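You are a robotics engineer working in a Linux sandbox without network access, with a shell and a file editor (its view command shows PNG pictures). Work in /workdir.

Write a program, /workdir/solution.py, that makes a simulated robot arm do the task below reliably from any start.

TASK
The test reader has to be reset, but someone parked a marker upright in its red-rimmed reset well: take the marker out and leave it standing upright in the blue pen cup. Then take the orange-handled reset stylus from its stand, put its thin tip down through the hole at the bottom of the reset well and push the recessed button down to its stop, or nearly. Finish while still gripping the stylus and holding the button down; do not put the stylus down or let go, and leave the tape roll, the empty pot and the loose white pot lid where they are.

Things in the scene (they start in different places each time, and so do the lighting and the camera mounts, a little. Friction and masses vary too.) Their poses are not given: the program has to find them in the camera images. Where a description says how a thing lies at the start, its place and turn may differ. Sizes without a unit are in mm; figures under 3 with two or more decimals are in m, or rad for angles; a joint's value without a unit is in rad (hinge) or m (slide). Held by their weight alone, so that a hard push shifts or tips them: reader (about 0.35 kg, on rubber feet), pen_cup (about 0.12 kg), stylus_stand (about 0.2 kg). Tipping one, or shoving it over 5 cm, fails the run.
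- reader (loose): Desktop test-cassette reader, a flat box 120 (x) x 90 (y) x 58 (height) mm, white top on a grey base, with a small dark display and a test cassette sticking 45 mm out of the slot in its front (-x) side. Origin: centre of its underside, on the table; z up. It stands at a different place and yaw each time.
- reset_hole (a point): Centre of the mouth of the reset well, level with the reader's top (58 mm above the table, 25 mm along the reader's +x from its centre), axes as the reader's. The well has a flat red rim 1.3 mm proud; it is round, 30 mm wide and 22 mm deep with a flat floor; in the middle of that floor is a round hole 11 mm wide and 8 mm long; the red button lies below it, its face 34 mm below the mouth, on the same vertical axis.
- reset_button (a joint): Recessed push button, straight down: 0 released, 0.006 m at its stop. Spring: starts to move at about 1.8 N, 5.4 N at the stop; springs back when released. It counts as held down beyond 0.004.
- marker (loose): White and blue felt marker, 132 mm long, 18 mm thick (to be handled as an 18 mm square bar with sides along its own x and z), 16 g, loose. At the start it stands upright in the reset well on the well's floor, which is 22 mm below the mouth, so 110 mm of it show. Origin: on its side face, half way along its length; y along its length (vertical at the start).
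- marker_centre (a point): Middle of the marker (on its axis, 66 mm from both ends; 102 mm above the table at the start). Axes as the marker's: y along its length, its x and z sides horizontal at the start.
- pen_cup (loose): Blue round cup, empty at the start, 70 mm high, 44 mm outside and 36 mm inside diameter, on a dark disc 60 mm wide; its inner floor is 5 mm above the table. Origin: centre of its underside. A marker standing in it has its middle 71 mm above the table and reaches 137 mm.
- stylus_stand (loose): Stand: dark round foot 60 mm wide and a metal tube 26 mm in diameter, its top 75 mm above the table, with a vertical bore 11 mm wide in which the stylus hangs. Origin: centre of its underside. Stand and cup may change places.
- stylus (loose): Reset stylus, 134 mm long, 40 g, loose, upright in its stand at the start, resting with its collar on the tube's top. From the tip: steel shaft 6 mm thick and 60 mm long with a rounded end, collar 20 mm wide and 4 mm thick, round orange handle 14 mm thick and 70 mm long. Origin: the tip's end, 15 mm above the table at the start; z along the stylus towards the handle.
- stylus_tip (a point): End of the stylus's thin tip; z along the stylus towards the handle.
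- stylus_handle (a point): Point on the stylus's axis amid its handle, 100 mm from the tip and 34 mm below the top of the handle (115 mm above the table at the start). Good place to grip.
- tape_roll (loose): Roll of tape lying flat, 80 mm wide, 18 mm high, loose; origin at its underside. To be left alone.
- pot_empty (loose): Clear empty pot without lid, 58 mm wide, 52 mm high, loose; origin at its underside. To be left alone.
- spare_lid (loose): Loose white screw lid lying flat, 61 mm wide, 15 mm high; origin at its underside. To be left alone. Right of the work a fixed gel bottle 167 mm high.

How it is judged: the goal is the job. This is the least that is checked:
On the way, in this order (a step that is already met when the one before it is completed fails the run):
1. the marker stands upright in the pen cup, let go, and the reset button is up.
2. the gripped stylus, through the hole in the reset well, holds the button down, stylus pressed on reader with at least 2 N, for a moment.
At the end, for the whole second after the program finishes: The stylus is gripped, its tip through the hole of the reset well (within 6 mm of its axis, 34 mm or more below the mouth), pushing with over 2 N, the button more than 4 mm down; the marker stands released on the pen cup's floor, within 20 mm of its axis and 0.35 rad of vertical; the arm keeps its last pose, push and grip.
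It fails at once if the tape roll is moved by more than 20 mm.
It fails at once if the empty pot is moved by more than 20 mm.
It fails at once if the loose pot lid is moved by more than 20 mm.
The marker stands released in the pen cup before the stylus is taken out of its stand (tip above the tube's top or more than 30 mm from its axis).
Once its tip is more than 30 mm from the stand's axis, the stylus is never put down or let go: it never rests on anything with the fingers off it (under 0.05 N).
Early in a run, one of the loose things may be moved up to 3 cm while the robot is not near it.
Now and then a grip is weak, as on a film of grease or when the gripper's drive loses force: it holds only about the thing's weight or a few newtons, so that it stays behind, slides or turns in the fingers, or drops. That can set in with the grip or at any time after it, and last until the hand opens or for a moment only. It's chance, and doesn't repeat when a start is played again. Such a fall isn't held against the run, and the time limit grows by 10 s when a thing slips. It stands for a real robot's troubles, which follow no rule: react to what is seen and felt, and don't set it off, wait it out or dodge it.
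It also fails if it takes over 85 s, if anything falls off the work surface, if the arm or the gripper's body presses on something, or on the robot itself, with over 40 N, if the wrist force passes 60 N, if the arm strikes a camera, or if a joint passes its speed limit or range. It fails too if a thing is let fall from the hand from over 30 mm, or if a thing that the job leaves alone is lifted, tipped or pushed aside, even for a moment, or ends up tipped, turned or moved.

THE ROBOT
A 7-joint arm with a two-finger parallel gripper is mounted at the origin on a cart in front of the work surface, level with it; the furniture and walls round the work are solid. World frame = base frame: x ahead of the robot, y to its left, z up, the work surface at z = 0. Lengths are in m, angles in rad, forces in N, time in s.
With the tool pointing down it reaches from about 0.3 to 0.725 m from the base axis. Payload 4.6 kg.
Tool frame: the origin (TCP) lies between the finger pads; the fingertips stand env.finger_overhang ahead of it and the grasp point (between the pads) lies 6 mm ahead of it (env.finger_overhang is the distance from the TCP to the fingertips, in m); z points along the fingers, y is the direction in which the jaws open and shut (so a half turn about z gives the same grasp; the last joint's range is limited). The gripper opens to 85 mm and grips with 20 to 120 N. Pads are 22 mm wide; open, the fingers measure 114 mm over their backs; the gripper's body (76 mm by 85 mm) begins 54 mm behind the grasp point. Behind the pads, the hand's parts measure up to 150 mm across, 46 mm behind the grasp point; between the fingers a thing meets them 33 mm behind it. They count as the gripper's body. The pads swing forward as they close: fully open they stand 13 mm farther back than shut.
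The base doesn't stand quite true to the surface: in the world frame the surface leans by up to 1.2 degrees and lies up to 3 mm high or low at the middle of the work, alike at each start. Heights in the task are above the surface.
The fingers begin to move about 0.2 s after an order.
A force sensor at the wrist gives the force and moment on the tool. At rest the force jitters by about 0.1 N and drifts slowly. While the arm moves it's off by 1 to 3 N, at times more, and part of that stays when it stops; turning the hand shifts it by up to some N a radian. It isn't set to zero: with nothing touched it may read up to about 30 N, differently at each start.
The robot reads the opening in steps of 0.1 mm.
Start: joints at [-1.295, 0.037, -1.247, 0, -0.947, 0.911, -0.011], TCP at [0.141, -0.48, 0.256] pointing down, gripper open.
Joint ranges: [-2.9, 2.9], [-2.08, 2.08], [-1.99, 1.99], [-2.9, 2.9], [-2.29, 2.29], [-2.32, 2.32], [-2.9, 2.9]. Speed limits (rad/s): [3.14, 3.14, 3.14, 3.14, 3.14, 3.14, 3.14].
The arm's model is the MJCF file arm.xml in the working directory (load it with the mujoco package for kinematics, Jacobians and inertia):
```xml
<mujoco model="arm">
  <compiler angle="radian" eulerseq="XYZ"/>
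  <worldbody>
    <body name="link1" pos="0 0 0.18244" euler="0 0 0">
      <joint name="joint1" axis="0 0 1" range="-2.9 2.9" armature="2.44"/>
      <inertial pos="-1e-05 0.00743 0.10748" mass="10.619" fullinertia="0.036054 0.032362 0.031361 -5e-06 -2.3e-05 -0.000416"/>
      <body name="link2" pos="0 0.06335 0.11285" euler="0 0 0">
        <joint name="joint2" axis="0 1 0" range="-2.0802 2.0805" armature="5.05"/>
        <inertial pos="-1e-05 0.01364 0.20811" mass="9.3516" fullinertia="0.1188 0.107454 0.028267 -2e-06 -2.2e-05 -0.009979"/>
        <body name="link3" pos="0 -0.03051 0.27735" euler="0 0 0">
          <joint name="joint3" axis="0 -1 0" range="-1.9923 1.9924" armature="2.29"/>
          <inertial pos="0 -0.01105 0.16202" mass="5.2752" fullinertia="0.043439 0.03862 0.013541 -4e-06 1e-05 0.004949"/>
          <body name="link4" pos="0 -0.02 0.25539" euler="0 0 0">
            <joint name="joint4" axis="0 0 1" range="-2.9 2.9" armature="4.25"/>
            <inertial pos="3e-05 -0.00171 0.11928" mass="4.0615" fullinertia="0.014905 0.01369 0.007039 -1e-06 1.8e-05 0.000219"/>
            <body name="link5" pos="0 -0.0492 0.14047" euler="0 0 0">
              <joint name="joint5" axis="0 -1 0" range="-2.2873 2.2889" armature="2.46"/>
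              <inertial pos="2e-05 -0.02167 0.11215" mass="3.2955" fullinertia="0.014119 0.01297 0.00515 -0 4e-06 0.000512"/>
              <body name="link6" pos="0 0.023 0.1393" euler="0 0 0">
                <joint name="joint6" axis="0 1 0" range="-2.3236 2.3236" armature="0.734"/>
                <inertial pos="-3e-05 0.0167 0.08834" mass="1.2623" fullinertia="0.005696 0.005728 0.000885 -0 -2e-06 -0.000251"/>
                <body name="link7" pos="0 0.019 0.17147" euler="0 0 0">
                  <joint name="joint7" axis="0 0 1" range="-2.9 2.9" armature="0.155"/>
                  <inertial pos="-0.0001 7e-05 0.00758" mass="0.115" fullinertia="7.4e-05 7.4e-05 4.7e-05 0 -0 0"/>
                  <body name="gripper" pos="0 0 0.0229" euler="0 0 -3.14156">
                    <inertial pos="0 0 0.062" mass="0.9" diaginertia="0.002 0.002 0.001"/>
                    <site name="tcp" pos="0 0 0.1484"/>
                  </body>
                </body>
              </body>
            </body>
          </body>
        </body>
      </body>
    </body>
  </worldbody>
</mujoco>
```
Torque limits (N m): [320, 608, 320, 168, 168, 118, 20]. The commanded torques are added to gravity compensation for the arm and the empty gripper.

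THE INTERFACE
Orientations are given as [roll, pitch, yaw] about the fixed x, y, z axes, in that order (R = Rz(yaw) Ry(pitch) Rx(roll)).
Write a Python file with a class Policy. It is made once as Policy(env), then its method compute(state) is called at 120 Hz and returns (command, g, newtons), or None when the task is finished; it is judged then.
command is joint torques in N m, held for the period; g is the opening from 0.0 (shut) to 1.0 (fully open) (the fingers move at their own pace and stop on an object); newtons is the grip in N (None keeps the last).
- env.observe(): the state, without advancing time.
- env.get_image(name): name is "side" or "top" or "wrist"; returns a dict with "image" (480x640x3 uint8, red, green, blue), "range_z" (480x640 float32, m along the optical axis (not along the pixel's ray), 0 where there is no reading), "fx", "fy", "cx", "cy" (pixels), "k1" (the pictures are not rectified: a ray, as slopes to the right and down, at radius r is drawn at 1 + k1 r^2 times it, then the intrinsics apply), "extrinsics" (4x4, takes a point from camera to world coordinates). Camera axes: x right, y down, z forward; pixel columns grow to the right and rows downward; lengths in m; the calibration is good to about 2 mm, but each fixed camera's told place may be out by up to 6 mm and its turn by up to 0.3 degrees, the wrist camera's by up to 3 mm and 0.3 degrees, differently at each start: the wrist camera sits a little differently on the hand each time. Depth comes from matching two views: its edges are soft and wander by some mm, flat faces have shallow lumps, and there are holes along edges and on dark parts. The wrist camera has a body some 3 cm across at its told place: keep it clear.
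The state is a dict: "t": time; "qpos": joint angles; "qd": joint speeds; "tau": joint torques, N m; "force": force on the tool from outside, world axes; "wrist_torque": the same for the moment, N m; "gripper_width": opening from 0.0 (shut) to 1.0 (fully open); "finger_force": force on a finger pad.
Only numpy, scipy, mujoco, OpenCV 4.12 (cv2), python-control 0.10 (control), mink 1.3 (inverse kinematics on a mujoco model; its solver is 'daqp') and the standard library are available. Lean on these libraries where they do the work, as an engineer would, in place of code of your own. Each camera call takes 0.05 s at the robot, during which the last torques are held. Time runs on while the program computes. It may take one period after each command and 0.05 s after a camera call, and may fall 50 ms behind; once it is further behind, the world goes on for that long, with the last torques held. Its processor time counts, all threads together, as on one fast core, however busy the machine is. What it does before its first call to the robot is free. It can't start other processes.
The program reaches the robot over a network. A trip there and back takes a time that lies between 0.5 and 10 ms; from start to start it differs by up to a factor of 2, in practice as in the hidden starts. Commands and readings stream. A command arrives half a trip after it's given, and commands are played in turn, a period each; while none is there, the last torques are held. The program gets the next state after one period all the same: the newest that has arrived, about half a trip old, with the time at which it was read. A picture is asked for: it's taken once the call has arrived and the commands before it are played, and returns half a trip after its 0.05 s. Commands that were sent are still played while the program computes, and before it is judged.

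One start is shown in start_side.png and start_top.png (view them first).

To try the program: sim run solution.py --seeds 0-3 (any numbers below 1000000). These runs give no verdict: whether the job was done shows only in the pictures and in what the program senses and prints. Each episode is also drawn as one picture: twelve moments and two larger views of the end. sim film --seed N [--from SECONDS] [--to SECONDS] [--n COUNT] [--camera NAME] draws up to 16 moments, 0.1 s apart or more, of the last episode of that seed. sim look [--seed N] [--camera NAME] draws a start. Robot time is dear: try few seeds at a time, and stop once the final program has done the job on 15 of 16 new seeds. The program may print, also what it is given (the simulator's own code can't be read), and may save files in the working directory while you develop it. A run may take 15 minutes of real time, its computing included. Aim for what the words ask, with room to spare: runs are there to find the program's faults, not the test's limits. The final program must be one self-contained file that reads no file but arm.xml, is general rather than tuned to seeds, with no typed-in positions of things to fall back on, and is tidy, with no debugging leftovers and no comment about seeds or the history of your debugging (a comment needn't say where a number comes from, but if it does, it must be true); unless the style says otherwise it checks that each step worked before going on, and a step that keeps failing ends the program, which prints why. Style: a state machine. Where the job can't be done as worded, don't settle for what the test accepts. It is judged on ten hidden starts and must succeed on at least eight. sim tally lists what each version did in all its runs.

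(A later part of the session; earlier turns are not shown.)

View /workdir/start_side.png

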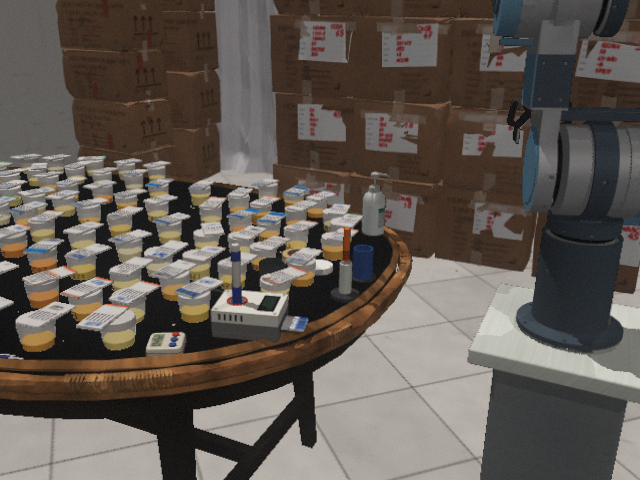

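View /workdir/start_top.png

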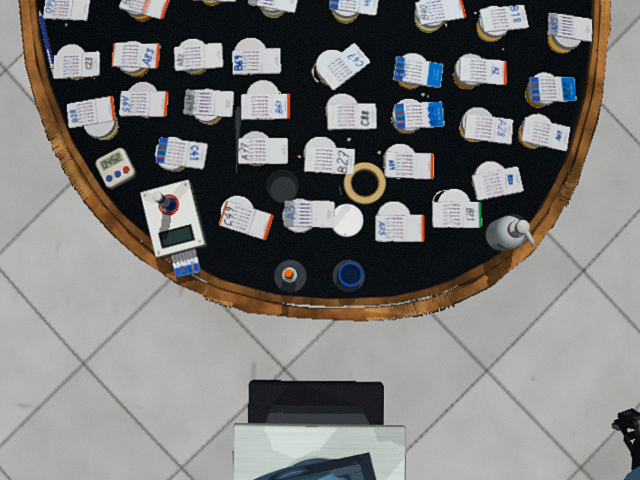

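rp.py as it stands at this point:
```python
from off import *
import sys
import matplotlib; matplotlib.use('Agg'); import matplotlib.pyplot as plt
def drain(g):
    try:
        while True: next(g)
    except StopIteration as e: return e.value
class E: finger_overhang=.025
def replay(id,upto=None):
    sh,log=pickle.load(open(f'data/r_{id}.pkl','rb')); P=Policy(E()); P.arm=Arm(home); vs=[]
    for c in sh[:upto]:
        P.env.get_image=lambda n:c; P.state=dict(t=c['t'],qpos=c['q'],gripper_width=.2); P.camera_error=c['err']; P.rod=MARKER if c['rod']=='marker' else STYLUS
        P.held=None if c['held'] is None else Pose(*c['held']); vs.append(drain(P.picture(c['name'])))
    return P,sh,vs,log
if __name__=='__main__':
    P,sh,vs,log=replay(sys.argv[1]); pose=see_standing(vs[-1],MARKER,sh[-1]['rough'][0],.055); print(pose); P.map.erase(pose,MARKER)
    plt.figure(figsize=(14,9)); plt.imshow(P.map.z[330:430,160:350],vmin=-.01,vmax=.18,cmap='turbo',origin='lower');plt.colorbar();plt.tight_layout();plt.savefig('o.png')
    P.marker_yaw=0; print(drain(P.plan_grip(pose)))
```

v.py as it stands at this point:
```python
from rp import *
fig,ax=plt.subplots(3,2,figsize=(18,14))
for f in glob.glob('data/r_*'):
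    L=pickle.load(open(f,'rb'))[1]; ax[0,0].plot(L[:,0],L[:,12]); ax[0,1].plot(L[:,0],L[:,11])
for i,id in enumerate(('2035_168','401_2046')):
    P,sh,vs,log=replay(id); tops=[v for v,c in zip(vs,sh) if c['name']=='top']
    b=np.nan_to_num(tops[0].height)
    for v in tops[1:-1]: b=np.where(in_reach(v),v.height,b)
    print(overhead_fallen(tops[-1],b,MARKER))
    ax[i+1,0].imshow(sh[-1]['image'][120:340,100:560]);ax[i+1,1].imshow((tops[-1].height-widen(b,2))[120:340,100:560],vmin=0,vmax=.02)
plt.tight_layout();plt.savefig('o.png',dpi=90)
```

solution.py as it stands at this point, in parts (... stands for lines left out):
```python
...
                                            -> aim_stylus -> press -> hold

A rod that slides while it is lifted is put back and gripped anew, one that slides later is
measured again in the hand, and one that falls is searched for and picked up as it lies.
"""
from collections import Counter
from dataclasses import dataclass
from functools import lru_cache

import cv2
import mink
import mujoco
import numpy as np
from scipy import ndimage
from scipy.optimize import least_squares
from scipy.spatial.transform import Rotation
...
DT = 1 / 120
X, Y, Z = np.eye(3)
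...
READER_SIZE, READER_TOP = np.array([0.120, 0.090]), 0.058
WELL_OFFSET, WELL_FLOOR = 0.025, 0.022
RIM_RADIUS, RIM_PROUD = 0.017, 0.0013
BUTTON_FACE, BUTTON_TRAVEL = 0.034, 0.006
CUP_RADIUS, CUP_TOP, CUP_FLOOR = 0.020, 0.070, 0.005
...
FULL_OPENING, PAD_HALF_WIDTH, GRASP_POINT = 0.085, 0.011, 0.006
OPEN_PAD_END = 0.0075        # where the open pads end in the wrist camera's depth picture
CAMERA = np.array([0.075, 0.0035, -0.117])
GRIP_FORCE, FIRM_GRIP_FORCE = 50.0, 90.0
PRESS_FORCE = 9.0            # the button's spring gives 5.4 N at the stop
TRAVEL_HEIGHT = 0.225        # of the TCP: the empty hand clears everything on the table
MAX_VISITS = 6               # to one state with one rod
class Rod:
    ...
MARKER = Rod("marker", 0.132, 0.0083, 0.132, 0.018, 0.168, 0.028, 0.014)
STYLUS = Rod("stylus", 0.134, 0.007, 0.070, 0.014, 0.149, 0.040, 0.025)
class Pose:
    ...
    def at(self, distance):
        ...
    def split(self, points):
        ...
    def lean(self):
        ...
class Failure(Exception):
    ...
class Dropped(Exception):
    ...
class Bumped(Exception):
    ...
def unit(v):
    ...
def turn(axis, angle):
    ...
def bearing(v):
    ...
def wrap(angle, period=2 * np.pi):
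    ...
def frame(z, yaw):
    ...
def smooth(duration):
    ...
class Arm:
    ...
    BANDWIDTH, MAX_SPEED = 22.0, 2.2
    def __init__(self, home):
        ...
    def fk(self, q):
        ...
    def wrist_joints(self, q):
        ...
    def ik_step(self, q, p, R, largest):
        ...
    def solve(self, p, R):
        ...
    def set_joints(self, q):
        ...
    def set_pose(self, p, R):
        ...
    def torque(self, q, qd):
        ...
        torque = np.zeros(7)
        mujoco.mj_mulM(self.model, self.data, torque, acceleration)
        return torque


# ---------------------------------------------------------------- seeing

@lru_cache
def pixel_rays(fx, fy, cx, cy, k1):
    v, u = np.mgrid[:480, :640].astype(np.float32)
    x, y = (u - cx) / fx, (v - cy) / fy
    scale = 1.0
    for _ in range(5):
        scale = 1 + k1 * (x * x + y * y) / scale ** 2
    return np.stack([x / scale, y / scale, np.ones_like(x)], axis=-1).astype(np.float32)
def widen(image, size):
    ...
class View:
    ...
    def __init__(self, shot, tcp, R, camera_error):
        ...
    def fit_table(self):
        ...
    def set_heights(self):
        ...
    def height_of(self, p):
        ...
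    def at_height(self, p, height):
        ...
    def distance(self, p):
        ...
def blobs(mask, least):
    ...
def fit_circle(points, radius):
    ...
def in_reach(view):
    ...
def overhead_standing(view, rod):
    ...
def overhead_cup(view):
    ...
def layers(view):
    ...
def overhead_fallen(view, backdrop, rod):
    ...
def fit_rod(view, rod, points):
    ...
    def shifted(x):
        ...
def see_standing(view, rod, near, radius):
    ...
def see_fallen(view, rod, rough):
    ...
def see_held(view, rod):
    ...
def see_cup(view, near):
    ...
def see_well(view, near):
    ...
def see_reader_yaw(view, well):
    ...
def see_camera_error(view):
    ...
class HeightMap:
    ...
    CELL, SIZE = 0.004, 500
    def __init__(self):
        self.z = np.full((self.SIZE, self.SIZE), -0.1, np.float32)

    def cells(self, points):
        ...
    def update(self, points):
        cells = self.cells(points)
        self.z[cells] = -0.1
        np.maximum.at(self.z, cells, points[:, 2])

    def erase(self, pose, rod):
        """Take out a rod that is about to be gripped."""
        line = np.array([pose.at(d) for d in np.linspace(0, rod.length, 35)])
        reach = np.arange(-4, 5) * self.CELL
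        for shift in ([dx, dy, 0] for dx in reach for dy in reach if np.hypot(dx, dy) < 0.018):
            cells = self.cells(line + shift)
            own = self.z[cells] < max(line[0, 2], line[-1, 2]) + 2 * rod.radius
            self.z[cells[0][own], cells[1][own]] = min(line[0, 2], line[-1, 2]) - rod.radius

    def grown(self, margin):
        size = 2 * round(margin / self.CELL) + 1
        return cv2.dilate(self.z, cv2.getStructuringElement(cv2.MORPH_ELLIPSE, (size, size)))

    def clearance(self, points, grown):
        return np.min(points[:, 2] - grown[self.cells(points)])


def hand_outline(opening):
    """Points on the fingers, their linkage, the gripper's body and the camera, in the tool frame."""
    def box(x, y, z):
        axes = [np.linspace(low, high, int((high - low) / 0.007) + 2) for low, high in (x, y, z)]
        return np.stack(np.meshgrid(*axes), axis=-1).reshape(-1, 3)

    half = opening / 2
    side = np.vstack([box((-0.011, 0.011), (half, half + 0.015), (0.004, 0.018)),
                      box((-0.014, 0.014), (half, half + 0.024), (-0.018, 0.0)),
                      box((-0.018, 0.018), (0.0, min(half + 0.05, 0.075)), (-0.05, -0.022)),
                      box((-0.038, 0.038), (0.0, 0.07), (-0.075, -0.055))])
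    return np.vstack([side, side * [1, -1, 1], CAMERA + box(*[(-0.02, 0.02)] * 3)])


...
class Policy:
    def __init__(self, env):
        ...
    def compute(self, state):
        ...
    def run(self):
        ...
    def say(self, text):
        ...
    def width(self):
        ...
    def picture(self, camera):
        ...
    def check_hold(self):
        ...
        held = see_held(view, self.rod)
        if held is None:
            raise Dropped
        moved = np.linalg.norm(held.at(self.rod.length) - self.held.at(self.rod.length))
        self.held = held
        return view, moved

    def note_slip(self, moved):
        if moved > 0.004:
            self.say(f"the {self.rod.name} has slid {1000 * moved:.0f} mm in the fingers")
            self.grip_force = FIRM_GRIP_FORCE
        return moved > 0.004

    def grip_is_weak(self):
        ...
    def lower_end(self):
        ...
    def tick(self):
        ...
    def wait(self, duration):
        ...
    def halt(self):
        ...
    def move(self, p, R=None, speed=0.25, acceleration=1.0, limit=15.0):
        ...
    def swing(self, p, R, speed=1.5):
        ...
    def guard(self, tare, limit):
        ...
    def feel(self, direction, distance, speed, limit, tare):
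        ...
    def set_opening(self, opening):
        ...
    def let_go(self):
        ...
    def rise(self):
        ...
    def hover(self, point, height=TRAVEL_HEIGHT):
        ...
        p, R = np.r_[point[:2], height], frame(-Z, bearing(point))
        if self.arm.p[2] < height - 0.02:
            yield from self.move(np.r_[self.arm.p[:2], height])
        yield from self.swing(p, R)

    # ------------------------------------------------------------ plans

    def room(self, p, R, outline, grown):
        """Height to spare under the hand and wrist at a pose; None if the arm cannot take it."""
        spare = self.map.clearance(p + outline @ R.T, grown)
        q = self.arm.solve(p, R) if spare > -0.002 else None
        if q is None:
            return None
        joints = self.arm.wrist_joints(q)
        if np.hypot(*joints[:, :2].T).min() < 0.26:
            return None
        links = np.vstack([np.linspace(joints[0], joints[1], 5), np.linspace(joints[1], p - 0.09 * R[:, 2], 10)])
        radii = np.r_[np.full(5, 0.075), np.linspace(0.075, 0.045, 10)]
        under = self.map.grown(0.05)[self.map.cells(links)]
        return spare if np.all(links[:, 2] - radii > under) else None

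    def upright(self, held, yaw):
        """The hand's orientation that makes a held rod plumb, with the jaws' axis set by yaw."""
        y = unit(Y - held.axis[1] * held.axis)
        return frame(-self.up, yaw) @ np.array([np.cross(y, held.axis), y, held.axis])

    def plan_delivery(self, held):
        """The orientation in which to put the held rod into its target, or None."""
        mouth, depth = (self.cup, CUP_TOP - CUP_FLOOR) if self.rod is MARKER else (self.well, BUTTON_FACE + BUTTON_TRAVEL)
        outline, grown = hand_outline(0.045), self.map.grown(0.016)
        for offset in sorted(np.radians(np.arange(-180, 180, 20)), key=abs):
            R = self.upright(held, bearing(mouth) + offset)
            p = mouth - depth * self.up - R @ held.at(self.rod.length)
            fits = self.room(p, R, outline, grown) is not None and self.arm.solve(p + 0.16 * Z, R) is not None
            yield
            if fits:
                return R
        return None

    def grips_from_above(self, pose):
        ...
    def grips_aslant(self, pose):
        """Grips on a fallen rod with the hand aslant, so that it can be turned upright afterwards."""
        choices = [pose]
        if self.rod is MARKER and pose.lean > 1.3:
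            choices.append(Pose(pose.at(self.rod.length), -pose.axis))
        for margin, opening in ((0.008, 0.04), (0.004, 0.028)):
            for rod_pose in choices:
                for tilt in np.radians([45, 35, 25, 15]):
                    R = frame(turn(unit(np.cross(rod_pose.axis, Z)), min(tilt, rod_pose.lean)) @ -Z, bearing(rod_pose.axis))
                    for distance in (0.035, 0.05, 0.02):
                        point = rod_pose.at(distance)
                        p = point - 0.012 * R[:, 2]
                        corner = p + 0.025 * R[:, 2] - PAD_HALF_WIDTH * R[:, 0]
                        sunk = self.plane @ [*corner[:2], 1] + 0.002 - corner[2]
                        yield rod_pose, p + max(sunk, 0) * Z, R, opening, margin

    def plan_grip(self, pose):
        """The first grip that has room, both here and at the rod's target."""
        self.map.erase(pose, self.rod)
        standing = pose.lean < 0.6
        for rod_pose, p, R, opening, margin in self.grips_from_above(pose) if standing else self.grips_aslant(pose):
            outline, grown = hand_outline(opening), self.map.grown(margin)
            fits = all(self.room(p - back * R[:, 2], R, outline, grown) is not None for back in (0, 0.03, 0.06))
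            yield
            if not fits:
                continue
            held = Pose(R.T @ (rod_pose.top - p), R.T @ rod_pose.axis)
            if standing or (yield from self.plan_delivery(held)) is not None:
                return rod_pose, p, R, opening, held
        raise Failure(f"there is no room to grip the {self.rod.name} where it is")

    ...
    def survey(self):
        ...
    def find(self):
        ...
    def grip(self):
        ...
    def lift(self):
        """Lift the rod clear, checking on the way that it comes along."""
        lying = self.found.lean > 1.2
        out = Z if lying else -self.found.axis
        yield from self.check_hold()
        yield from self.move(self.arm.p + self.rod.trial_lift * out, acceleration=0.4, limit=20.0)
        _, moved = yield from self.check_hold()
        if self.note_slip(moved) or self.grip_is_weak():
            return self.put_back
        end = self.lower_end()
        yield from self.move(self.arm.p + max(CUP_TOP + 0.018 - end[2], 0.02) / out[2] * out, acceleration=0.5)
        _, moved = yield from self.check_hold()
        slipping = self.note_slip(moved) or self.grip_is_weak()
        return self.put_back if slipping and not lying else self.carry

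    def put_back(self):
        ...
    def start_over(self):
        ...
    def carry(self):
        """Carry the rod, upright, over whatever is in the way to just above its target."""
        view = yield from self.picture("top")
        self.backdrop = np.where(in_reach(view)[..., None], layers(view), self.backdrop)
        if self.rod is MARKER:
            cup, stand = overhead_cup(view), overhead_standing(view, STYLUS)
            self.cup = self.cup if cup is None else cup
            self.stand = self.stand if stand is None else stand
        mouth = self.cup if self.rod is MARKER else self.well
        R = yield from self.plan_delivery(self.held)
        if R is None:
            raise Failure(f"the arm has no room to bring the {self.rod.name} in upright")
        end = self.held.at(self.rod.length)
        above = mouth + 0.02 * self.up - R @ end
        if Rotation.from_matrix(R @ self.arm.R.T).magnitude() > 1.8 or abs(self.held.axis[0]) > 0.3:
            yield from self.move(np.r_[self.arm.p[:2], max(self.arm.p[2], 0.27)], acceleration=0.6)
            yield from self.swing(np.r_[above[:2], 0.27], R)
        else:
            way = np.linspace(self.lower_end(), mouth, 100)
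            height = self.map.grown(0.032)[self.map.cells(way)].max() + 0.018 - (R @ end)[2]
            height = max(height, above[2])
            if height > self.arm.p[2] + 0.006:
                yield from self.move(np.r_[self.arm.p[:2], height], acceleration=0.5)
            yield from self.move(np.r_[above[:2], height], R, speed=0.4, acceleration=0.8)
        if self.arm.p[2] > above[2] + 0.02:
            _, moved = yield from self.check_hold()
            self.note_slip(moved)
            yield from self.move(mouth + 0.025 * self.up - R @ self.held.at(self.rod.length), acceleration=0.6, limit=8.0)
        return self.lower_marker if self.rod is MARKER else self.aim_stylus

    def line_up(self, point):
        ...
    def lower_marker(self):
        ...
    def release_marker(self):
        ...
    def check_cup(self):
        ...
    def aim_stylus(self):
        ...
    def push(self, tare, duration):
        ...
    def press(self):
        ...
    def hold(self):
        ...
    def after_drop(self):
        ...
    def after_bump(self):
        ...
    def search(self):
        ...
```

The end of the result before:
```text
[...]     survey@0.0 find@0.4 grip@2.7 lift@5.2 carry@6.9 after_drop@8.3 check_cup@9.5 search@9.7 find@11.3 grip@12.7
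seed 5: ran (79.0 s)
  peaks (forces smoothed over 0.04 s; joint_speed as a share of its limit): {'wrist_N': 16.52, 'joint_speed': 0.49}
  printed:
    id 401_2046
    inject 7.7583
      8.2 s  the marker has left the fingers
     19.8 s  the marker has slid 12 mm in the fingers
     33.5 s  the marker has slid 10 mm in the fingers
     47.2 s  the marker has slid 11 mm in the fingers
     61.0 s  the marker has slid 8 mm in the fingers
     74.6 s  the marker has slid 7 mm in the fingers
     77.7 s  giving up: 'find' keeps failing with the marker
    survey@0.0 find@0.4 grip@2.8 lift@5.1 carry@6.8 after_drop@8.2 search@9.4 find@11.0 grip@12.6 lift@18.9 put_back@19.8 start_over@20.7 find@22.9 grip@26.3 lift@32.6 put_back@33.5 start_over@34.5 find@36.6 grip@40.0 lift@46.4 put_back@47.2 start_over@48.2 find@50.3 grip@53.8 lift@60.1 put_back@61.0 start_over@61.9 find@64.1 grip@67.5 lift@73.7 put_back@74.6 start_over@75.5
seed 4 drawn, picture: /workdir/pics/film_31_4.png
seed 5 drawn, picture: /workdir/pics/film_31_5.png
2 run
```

```bash
cd /workdir; cat > v.py <<'E'
from rp import *
ims=[]
P,sh,vs,log=replay('2035_168'); ims.append(sh[-1]['image']); print(sh[-1]['rough'],see_fallen(vs[-1],MARKER,Pose(*sh[-1]['rough'])))
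P,sh,vs,log=replay('401_2046',16)
for c,v in zip(sh,vs):
    if c['t']>12 and c['name']=='wrist': ims.append(c['image']); print(c['t'],c['q'],c['held'],see_held(v,MARKER) if c['held'] else see_fallen(v,MARKER,Pose(*c['rough'])))
cv2.imwrite('o.png',np.vstack([np.hstack(ims[i:i+3]) for i in(0,3)])[...,::-1])
for r in log[(log[:,0]>18)&(log[:,0]<20)][::12]: print(r[[0,8,9,10,11,12,15]])
E
python v.py; sim film --seed 5 --from 12 --to 23 --n 12
```

View /workdir/o.png

View /workdir/pics/film_31_5.png

```text
(array([0.4726, 0.0577, 0.0033]), array([-0.2006,  0.9787, -0.0426])) Pose(top=array([0.4504, 0.1854, 0.004 ]), axis=array([ 0.2109, -0.9774,  0.0171]))
12.525 [ 0.0009 -0.3427 -1.6176  0.0003 -1.1409  0.726  -0.0149] None Pose(top=array([ 0.3586, -0.0372,  0.0068]), axis=array([ 0.7541,  0.6567, -0.0029]))
19.0417 [ 0.1879  0.2135 -1.5776 -0.1309 -0.8811  0.6963  2.6274] (array([-0.0359,  0.    ,  0.0108]), array([0.9667, 0.    , 0.256 ])) Pose(top=array([-0.0416,  0.    ,  0.0096]), axis=array([0.9678, 0.    , 0.2519]))
19.6833 [ 0.1879  0.1969 -1.5646 -0.131  -0.8938  0.7128  2.625 ] (array([-0.0416,  0.    ,  0.0096]), array([0.9678, 0.    , 0.2519])) Pose(top=array([-0.0303,  0.    ,  0.0123]), axis=array([0.9665, 0.    , 0.2568]))
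26.2417 [ 0.0002 -0.341  -1.6164  0.     -1.14    0.7263 -0.015 ] None Pose(top=array([ 0.3585, -0.0373,  0.0069]), axis=array([ 0.7579,  0.6524, -0.0035]))
32.7667 [ 0.1858  0.2147 -1.5764 -0.1302 -0.8809  0.6972  2.6307] (array([-0.0359,  0.    ,  0.0108]), array([ 0.9668, -0.    ,  0.2554])) Pose(top=array([-0.0402,  0.    ,  0.01  ]), axis=array([0.9677, 0.    , 0.2521]))
33.4083 [ 0.1858  0.1981 -1.5633 -0.1302 -0.8936  0.7136  2.6285] (array([-0.0402,  0.    ,  0.01  ]), array([0.9677, 0.    , 0.2521])) Pose(top=array([-0.0304,  0.    ,  0.0122]), axis=array([0.9663, 0.    , 0.2573]))
39.975 [-0.0008 -0.3409 -1.6163  0.     -1.1399  0.7263 -0.015 ] None Pose(top=array([ 0.3583, -0.0375,  0.0069]), axis=array([ 0.7615,  0.6482, -0.003 ]))
46.4917 [ 0.1835  0.2157 -1.5752 -0.1294 -0.8807  0.6978  2.634 ] (array([-0.0359, -0.    ,  0.0107]), array([0.9667, 0.    , 0.2559])) Pose(top=array([-0.0408,  0.    ,  0.0098]), axis=array([0.9677, 0.    , 0.252 ]))
[ 18.0083   5.0336 -20.7266  -3.959   40.0037   0.       0.0434]
[ 18.1083   5.2032 -20.4985  -4.0977  40.0037   0.       0.0355]
[ 18.2083   4.0886 -21.1064  -3.9522  40.0037   0.       0.0299]
[ 18.3083   4.3287 -20.3222  -4.2709  40.0037   0.       0.027 ]
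[ 18.4083   4.8048 -20.6493  -3.9637  40.0037   0.       0.0262]
[ 18.5083   4.8422 -20.6879  -4.0177  40.0037   0.       0.0261]
[ 18.6083   4.82   -20.5414  -3.9642  40.0037   0.       0.0261]
[ 18.7083   4.8076 -20.467   -4.0245  32.8693   0.       0.0261]
[ 18.8083   4.7228 -20.2183  -3.9079  18.0909   0.0646   0.0261]
[ 18.9083   1.9433 -18.3581  12.3741  16.1799  49.5147   0.0261]
[ 19.0083   1.8856 -18.4325  12.2402  16.1799  49.5037   0.0261]
[ 19.1583   1.95   -18.3453  12.3812  16.1799  49.505    0.0263]
[ 19.2583   5.0813 -20.7983  -4.3596  16.1799  48.7881   0.0291]
[ 19.3583   5.3897 -19.9424  -4.4996  16.1799  48.7705   0.0346]
[ 19.4583   5.1552 -20.8028  -3.7826  16.1799  48.776    0.0391]
[ 19.5583   5.0704 -20.993   -3.9902  16.1799  48.7869   0.0401]
[ 19.6583   5.164  -20.6326  -4.075   16.1799  48.7937   0.0401]
[ 19.8083   5.3402 -20.7451  -3.9209  14.9059  93.2789   0.0396]
[ 19.9083   5.3322 -20.8222  -4.1011  14.9059  93.2981   0.0371]
picture: /workdir/pics/part_3_5.png
```

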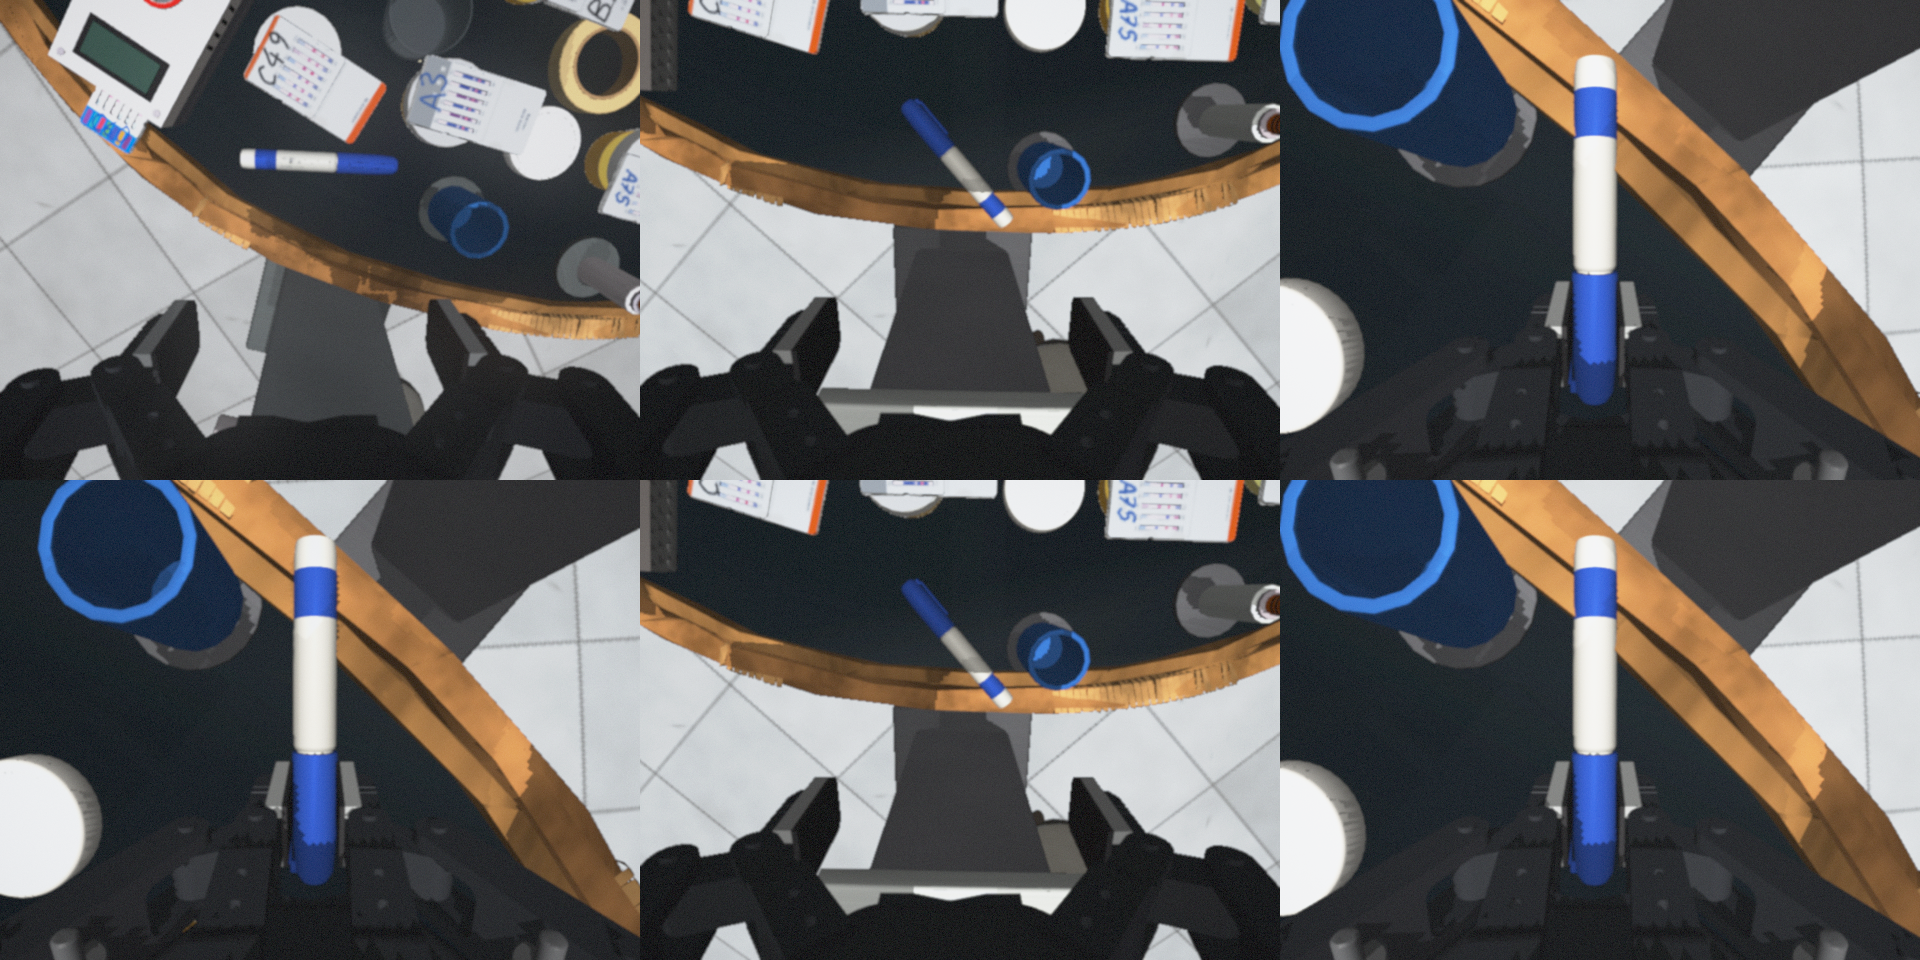

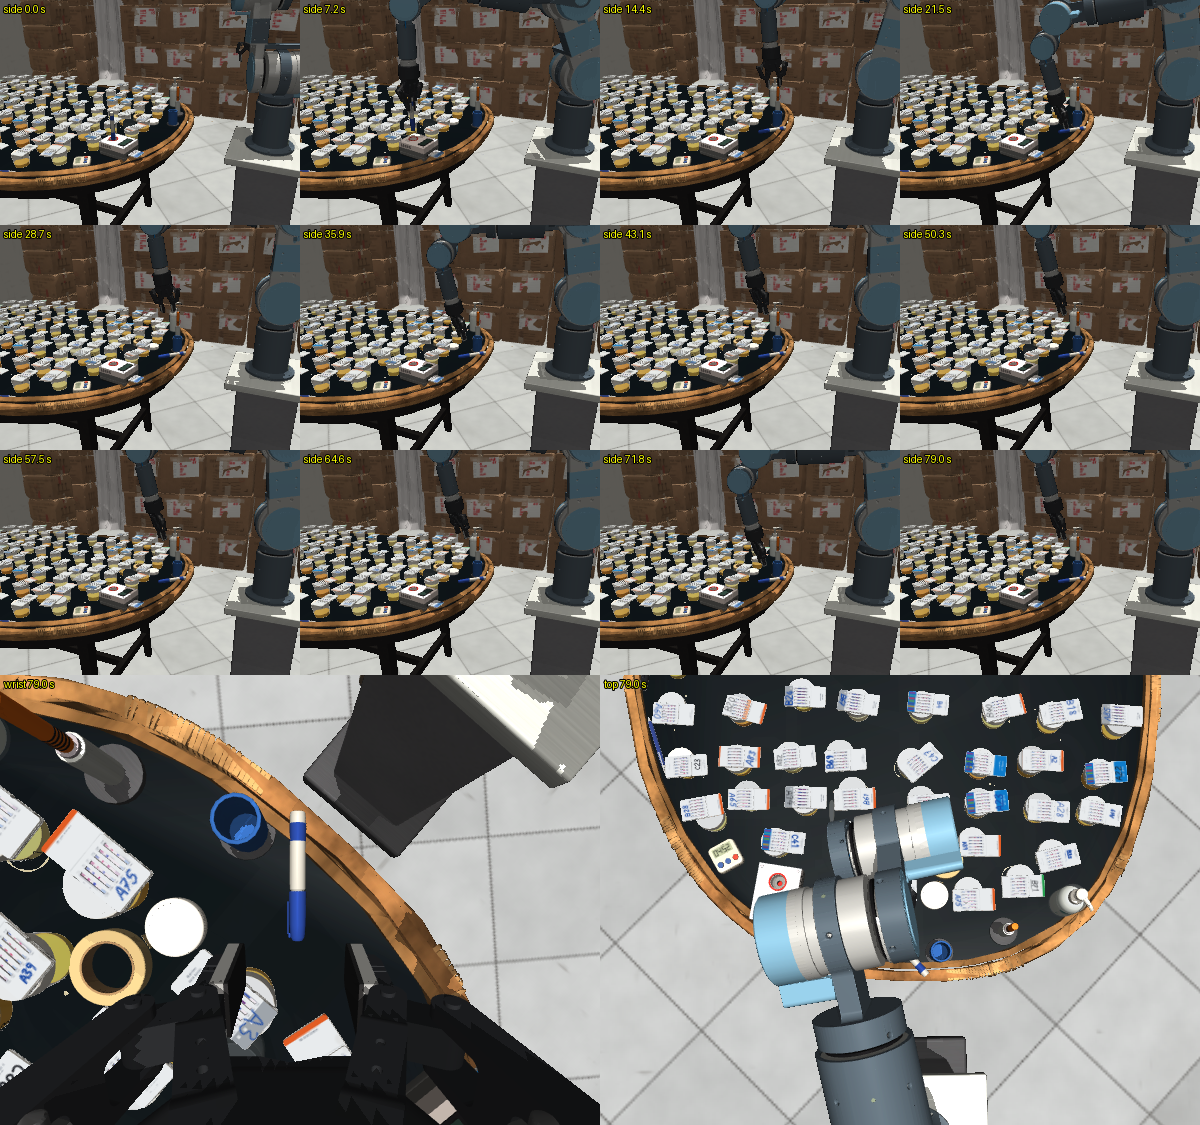

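```bash
cd /workdir; python - <<'E'
s=open('solution.py').read()
a=s.index("    side = np.vstack([box((-0.011"); b=s.index("    return np.vstack([side, side")
s=s[:a]+'''    side = np.vstack([box((-0.011, 0.011), (half, half + 0.014), (-0.016, 0.018)),
                      box((-0.014, 0.014), (half, half + 0.026), (-0.027, -0.021)),
                      box((-0.018, 0.018), (0.0, half + 0.040), (-0.038, -0.031)),
                      box((-0.018, 0.018), (0.0, 0.058 + 0.4 * half), (-0.070, -0.043)),
                      box((-0.038, 0.038), (0.0, 0.043), (-0.075, -0.048))])
'''+s[b:]
s=s.replace('''        yield from self.check_hold()
        yield from self.move(self.arm.p + self.rod.trial_lift * out, acceleration=0.4, limit=20.0)
        _, moved = yield from self.check_hold()
        if self.note_slip(moved) or self.grip_is_weak():''','''        if not lying:
            yield from self.check_hold()
        yield from self.move(self.arm.p + self.rod.trial_lift * out, acceleration=0.4, limit=30.0)
        _, moved = yield from self.check_hold()
        if self.note_slip(moved, 0.012 if lying else 0.004) or self.grip_is_weak():''')
s=s.replace('''    def note_slip(self, moved):
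        if moved > 0.004:''','''    def note_slip(self, moved, tolerance=0.004):
        if moved > tolerance:''').replace("return moved > 0.004","return moved > tolerance")
s=s.replace("for distance in (0.035, 0.05, 0.02):","for distance in (0.035, 0.05, 0.02, 0.01):")
s=s.replace("np.radians([45, 35, 25, 15])","np.radians([45, 35, 25, 15, 5])")
open('solution.py','w').write(s)
E
cat > v.py <<'E'
from rp import *
for id,n in(('2035_168',None),('401_2046',9)):
  P,sh,vs,log=replay(id,n); print(sh[-1]['t']); pose=see_fallen(vs[-1],MARKER,Pose(*sh[-1]['rough']))
  P.cup=see_cup(vs[-1],overhead_cup(vs[1])); P.map.erase(pose,MARKER); print(P.cup)
  for rp_,p,R,op,mg in P.grips_aslant(pose):
    o,g=hand_outline(op),P.map.grown(mg); held=Pose(R.T@(rp_.top-p),R.T@rp_.axis)
    sp=min(P.map.clearance(p-b*R[:,2]+o@R.T,g) for b in(0,.03,.06))
    if sp>-.004: print(rp_ is pose,op,np.degrees(np.arccos(-R[2,2])).round(),(p-rp_.top)@rp_.axis,round(sp,4),P.room(p,R,o,g) is not None,drain(P.plan_delivery(held)) is not None)
E
python v.py
```

```text
12.6083
[ 0.4538 -0.0018  0.0661]
True 0.028 25.0 0.015276511293744707 -0.0026 False True
True 0.028 15.0 0.007237726590948538 -0.0022 False True
74.4917
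[ 0.4074 -0.0639  0.0678]
False 0.04 25.0 0.04499039894690492 -0.0003 True True
False 0.04 15.0 0.03195509774354486 0.0062 True True
False 0.04 15.0 0.04695500238113729 -0.0017 True True
False 0.04 5.0 0.03401151916352376 0.0064 True True
False 0.04 5.0 0.049011423801116186 -0.0034 False False
False 0.04 5.0 0.019011614525931378 0.0065 True True
False 0.028 25.0 0.029990494309312502 -0.0019 True True
False 0.028 25.0 0.04499039894690492 0.0036 True True
False 0.028 15.0 0.03195509774354486 0.0062 True True
False 0.028 15.0 0.04695500238113729 0.0004 True True
False 0.028 15.0 0.01695519310595248 0.0013 True True
False 0.028 5.0 0.03401151916352376 0.0064 True True
False 0.028 5.0 0.049011423801116186 -0.002 True False
False 0.028 5.0 0.019011614525931378 0.0065 True True
False 0.028 5.0 0.009011678100869776 0.0065 True True
```

```bash
cd /workdir; cat > v.py <<'E'
from rp import *
P,sh,vs,log=replay('2035_168'); pose=see_fallen(vs[-1],MARKER,Pose(*sh[-1]['rough'])); P.map.erase(pose,MARKER)
plt.figure(figsize=(14,9)); plt.imshow(P.map.z,vmin=-.01,vmax=.1,cmap='turbo',origin='lower',extent=[-1.002,.998,-1.002,.998]);plt.xlim(-.1,.35);plt.ylim(.33,.62)
plt.plot([pose.top[1],pose.at(.132)[1]],[pose.top[0],pose.at(.132)[0]],'w')
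for rp_,p,R,op,mg in P.grips_aslant(pose):
    o,g=hand_outline(op),P.map.grown(mg)
    if op<.03:
        Q=p+o@R.T; c=Q[:,2]-g[P.map.cells(Q)];k=c.argmin(); print(rp_ is pose,np.degrees(np.arccos(-R[2,2])).round(),round((p-rp_.top)@rp_.axis,3),c[k].round(4),o[k],Q[k]); plt.plot(Q[k,1],Q[k,0],'mx')
plt.tight_layout();plt.savefig('o.png',dpi=80)
E
python v.py
```

View /workdir/o.png

```text
True 45.0 0.027 -0.0241 [-0.038  -0.0369 -0.048 ] [0.4792 0.2267 0.03  ]
True 45.0 0.042 -0.0429 [ 0.0055 -0.028   0.018 ] [0.49   0.1345 0.0143]
True 45.0 0.012 -0.0256 [-0.038 -0.043 -0.048] [0.482  0.2427 0.0299]
True 45.0 0.002 -0.0255 [-0.038 -0.043 -0.048] [0.4799 0.2525 0.0299]
True 35.0 0.028 -0.008 [ 0.006 -0.054 -0.031] [0.5064 0.1819 0.0531]
True 35.0 0.043 -0.0409 [ 0.011 -0.028  0.018] [0.4909 0.1303 0.016 ]
True 35.0 0.013 -0.0134 [-0.038 -0.043 -0.048] [0.4828 0.239  0.0417]
True 35.0 0.003 -0.0156 [-0.018 -0.054 -0.031] [0.497  0.2256 0.0392]
True 25.0 0.03 -0.0082 [ 0.    -0.054 -0.031] [0.5067 0.1804 0.0529]
True 25.0 0.045 -0.0436 [ 0.011 -0.028  0.018] [0.491  0.1303 0.0132]
True 25.0 0.015 -0.0026 [-0.038  -0.0369 -0.048 ] [0.478  0.2321 0.0521]
True 25.0 0.005 -0.0068 [-0.018 -0.054 -0.031] [0.498  0.2208 0.0451]
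True 15.0 0.032 -0.0089 [ 0.014 -0.04  -0.021] [0.4979 0.1548 0.0484]
True 15.0 0.047 -0.0469 [ 0.011 -0.028  0.018] [0.4909 0.1306 0.01  ]
True 15.0 0.017 -0.004 [ 0.018  -0.0473 -0.031 ] [0.5021 0.1697 0.0589]
True 15.0 0.007 -0.0022 [ 0.018 -0.054 -0.031] [0.5066 0.1809 0.0589]
True 5.0 0.034 -0.0146 [ 0.0084 -0.04   -0.021 ] [0.498  0.1543 0.0449]
True 5.0 0.049 -0.0504 [ 0.011 -0.028  0.018] [0.4907 0.1313 0.0064]
True 5.0 0.019 -0.0079 [ 0.012  -0.0473 -0.031 ] [0.5025 0.1678 0.0551]
True 5.0 0.009 -0.0061 [ 0.012 -0.054 -0.031] [0.507 0.179 0.055]
False 45.0 0.026 -0.0467 [-0.0055  0.028   0.018 ] [0.4982 0.0969 0.0068]
False 45.0 0.041 -0.0553 [-0.011   0.0187  0.018 ] [0.4867 0.1058 0.0028]
False 45.0 0.011 -0.0373 [-0.038  -0.0184 -0.048 ] [0.4706 0.0044 0.0306]
False 45.0 0.001 -0.0462 [-0.011   0.028   0.0044] [0.5063 0.0593 0.0127]
False 35.0 0.028 -0.0466 [-0.0055  0.028   0.018 ] [0.4985 0.0955 0.0069]
False 35.0 0.043 -0.0545 [-0.011   0.0187  0.018 ] [0.4871 0.1038 0.0036]
False 35.0 0.013 -0.037 [0.011 0.028 0.018] [0.4988 0.0941 0.0165]
False 35.0 0.003 -0.0439 [-0.011   0.028   0.0044] [0.5063 0.059  0.0151]
False 25.0 0.03 -0.047 [0.    0.028 0.018] [0.4977 0.099  0.009 ]
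False 25.0 0.045 -0.0528 [-0.011   0.0233  0.018 ] [0.4921 0.103  0.0042]
False 25.0 0.015 -0.0397 [0.011 0.028 0.018] [0.4988 0.0941 0.0138]
False 25.0 0.005 -0.0465 [-0.011  0.028  0.018] [0.5051 0.0648 0.0046]
False 15.0 0.032 -0.0484 [0.    0.028 0.018] [0.4979 0.0981 0.0077]
False 15.0 0.047 -0.0523 [-0.011  0.028  0.018] [0.497  0.1023 0.0047]
False 15.0 0.017 -0.018 [-0.014   0.0335 -0.021 ] [0.5114 0.0615 0.0418]
False 15.0 0.007 -0.046 [-0.011  0.028  0.018] [0.5054 0.0632 0.005 ]
False 5.0 0.034 -0.0511 [0.011  0.0187 0.018 ] [0.4867 0.1058 0.007 ]
False 5.0 0.049 -0.0527 [-0.0055  0.0187  0.018 ] [0.487  0.1044 0.0054]
False 5.0 0.019 -0.0157 [-0.014   0.0335 -0.021 ] [0.5103 0.0666 0.0437]
False 5.0 0.009 -0.0483 [-0.011  0.028  0.018] [0.5057 0.0619 0.0052]
```

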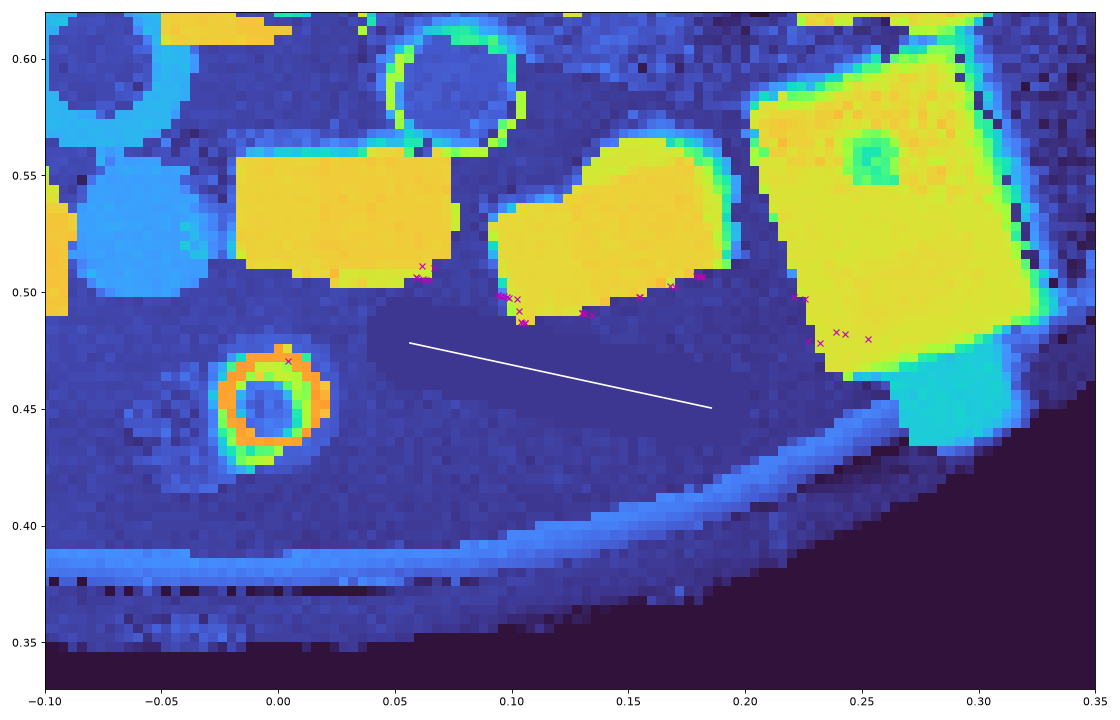

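```bash
cd /workdir; python - <<'E'
s=open('solution.py').read()
a=s.index("        for margin, opening in ((0.008"); b=s.index("    def plan_grip")
s=s[:a]+'''        styles = ((0.008, 0.04, 0), (0.004, 0.028, 0), (0.004, 0.028, 0.2), (0.004, 0.028, -0.2))
        for (margin, opening, roll), rod_pose in product(styles, choices):
            level = unit(np.cross(rod_pose.axis, Z))
            corners = np.array([[-PAD_HALF_WIDTH, side * (opening / 2 + 0.007), self.env.finger_overhang]
                                for side in (-1, 1)])
            for tilt, distance in product(np.radians([45, 35, 25, 15, 5]), (0.035, 0.05, 0.02, 0.01)):
                z = turn(level, min(tilt, rod_pose.lean)) @ -Z
                R = turn(rod_pose.axis, roll) @ np.column_stack([np.cross(level, z), level, z])
                p = rod_pose.at(distance) - 0.012 * R[:, 2]
                lowest = p + corners @ R.T
                sunk = np.max(lowest[:, :2] @ self.plane[:2] + self.plane[2] + 0.002 - lowest[:, 2])
                yield rod_pose, p + max(sunk, 0) * Z, R, opening, margin

'''+s[b:]
s=s.replace("from functools import lru_cache\n","from functools import lru_cache\nfrom itertools import product\n")
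s=s.replace("def hand_outline(","@lru_cache\ndef hand_outline(")
a=s.index("    def grown(self"); b=s.index("@lru_cache\ndef hand_outline")
s=s[:a]+'''    def under(self, points, margin):
        """The greatest height within a margin of each point."""
        if margin not in self.grown:
            size = 2 * round(margin / self.CELL) + 1
            self.grown[margin] = cv2.dilate(self.z, cv2.getStructuringElement(cv2.MORPH_ELLIPSE, (size, size)))
        return self.grown[margin][self.cells(points)]


'''+s[b:]
s=s.replace("-0.1, np.float32)\n","-0.1, np.float32)\n        self.grown = {}\n")
s=s.replace("        np.maximum.at(self.z, cells, points[:, 2])\n","        np.maximum.at(self.z, cells, points[:, 2])\n        self.grown = {}\n")
s=s.replace("line[-1, 2]) - rod.radius\n","line[-1, 2]) - rod.radius\n        self.grown = {}\n")
a=s.index("    def room(self"); b=s.index("    def upright")
s=s[:a]+'''    def has_room(self, p, R, opening, margin):
        """Whether the arm can take a pose with its hand and wrist clear of the things and of its own base."""
        hand = p + hand_outline(opening) @ R.T
        if np.any(hand[:, 2] < self.map.under(hand, margin) - 0.002):
            return False
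        q = self.arm.solve(p, R)
        if q is None:
            return False
        joints = self.arm.wrist_joints(q)
        links = np.vstack([np.linspace(joints[0], joints[1], 5), np.linspace(joints[1], p - 0.09 * R[:, 2], 10)])
        radii = np.r_[np.full(5, 0.075), np.linspace(0.075, 0.045, 10)]
        return np.hypot(*joints[:, :2].T).min() > 0.26 and np.all(links[:, 2] - radii > self.map.under(links, 0.05))

'''+s[b:]
s=s.replace("        outline, grown = hand_outline(0.045), self.map.grown(0.016)\n","")
s=s.replace("self.room(p, R, outline, grown) is not None and","self.has_room(p, R, 0.045, 0.016) and")
s=s.replace('''        for rod_pose, p, R, opening, margin in self.grips_from_above(pose) if standing else self.grips_aslant(pose):
            outline, grown = hand_outline(opening), self.map.grown(margin)
            fits = all(self.room(p - back * R[:, 2], R, outline, grown) is not None for back in (0, 0.03, 0.06))
            yield
            if not fits:
''','''        grips = self.grips_from_above(pose) if standing else self.grips_aslant(pose)
        for count, (rod_pose, p, R, opening, margin) in enumerate(grips):
            if count % 4 == 0:
                yield
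            if not all(self.has_room(p - back * R[:, 2], R, opening, margin) for back in (0, 0.03, 0.06)):
''')
s=s.replace("self.map.grown(0.032)[self.map.cells(way)].max()","self.map.under(way, 0.032).max()")
open('solution.py','w').write(s)
E
(cat solution.py dbg_tail.py inj_tail.py; echo "INJ=('marker','carry',0.95)") > inj.py; sim run inj.py --seeds 4-6;(cat solution.py dbg_tail.py inj_tail.py; echo "INJ=('stylus','carry',0.75)") > inj.py; sim run inj.py --seeds 7-9
```

```text
seed 4: ran (14.66 s, 0.1 s of it while the program computed)
  peaks (forces smoothed over 0.04 s; joint_speed as a share of its limit): {'wrist_N': 2.78, 'joint_speed': 0.51}
  printed:
    id 2035_168
    inject 7.9583
      8.4 s  the marker has left the fingers
      9.8 s  the marker is not standing in the cup
     13.4 s  giving up: there is no room to grip the marker where it is
    survey@0.0 find@0.4 grip@2.8 lift@5.3 carry@7.0 after_drop@8.4 check_cup@9.6 search@9.8 find@11.4 grip@13.0
seed 5: ran (46.29 s, 0.05 s of it while the program computed)
  peaks (forces smoothed over 0.04 s; joint_speed as a share of its limit): {'wrist_N': 16.3, 'joint_speed': 0.49}
  printed:
    id 401_2046
    inject 7.7583
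      8.2 s  the marker has left the fingers
     31.9 s  the marker stands in the cup, leaning 0.03 rad
     44.8 s  the tip is 40.3 mm below the mouth
     45.0 s  pushing with 10.2 N
     45.0 s  done: the button is held down
    survey@0.0 find@0.4 grip@2.8 lift@5.1 carry@6.8 after_drop@8.2 search@9.4 find@11.0 grip@12.7 lift@18.9 carry@20.6 lower_marker@25.2 release_marker@28.4 check_cup@30.3 find@31.9 grip@32.8 lift@35.0 carry@37.0 aim_stylus@39.4 press@40.5 hold@44.8
seed 6: ran (14.53 s, 0.17 s of it while the program computed)
  peaks (forces smoothed over 0.04 s; joint_speed as a share of its limit): {'wrist_N': 4.39, 'joint_speed': 0.48}
  printed:
    id 910_2311
    inject 7.7583
      8.2 s  the marker has left the fingers
      9.6 s  the marker is not standing in the cup
     13.2 s  giving up: there is no room to grip the marker where it is
    survey@0.0 find@0.4 grip@2.8 lift@5.1 carry@6.8 after_drop@8.2 check_cup@9.4 search@9.6 find@11.2 grip@12.9
seed 4 drawn, picture: /workdir/pics/film_34_4.png
seed 5 drawn, picture: /workdir/pics/film_34_5.png
seed 6 drawn, picture: /workdir/pics/film_34_6.png
3 run
seed 7: ran (27.07 s)
  peaks (forces smoothed over 0.04 s; joint_speed as a share of its limit): {'wrist_N': 12.99, 'joint_speed': 0.5}
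  printed:
    id 485_1623
     14.2 s  the marker stands in the cup, leaning 0.01 rad
    inject 20.3583
     20.9 s  the stylus has left the fingers
     22.5 s  the stylus is not where it was expected
     25.8 s  giving up: there is no room to grip the stylus where it is
    survey@0.0 find@0.4 grip@2.8 lift@5.2 carry@6.9 lower_marker@9.4 release_marker@12.3 check_cup@14.0 find@14.2 grip@15.4 lift@17.6 carry@19.6 after_drop@20.9 find@22.1 search@22.5 find@24.2 grip@25.6
seed 8: ran (33.09 s)
  peaks (forces smoothed over 0.04 s; joint_speed as a share of its limit): {'wrist_N': 13.02, 'joint_speed': 0.48}
  printed:
    id 33_88
      5.8 s  the pads press with only 26 N
     20.4 s  the marker stands in the cup, leaning 0.01 rad
    inject 26.5583
     27.1 s  the stylus has left the fingers
     28.8 s  the stylus is not where it was expected
     31.8 s  giving up: there is no room to grip the stylus where it is
    survey@0.0 find@0.4 grip@2.8 lift@4.9 put_back@5.8 start_over@6.8 find@7.9 grip@9.2 lift@11.3 carry@13.0 lower_marker@15.6 release_marker@18.5 check_cup@20.2 find@20.4 grip@21.6 lift@23.9 carry@25.8 after_drop@27.1 find@28.2 search@28.8 find@30.4 grip@31.6
seed 9: ran (28.77 s)
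  peaks (forces smoothed over 0.04 s; joint_speed as a share of its limit): {'wrist_N': 12.72, 'joint_speed': 0.48}
  printed:
    id 905_605
     14.3 s  the marker stands in the cup, leaning 0.02 rad
    inject 20.2583
     21.6 s  the stylus has slid 42 mm in the fingers
     27.3 s  the tip is 40.1 mm below the mouth
     27.5 s  pushing with 10.5 N
     27.5 s  done: the button is held down
    survey@0.0 find@0.4 grip@2.8 lift@4.9 carry@6.6 lower_marker@9.2 release_marker@12.5 check_cup@14.1 find@14.3 grip@15.3 lift@17.6 carry@19.5 aim_stylus@21.4 press@23.0 hold@27.3
seed 7 drawn, picture: /workdir/pics/film_37_7.png
seed 8 drawn, picture: /workdir/pics/film_37_8.png
seed 9 drawn, picture: /workdir/pics/film_37_9.png
3 run
```

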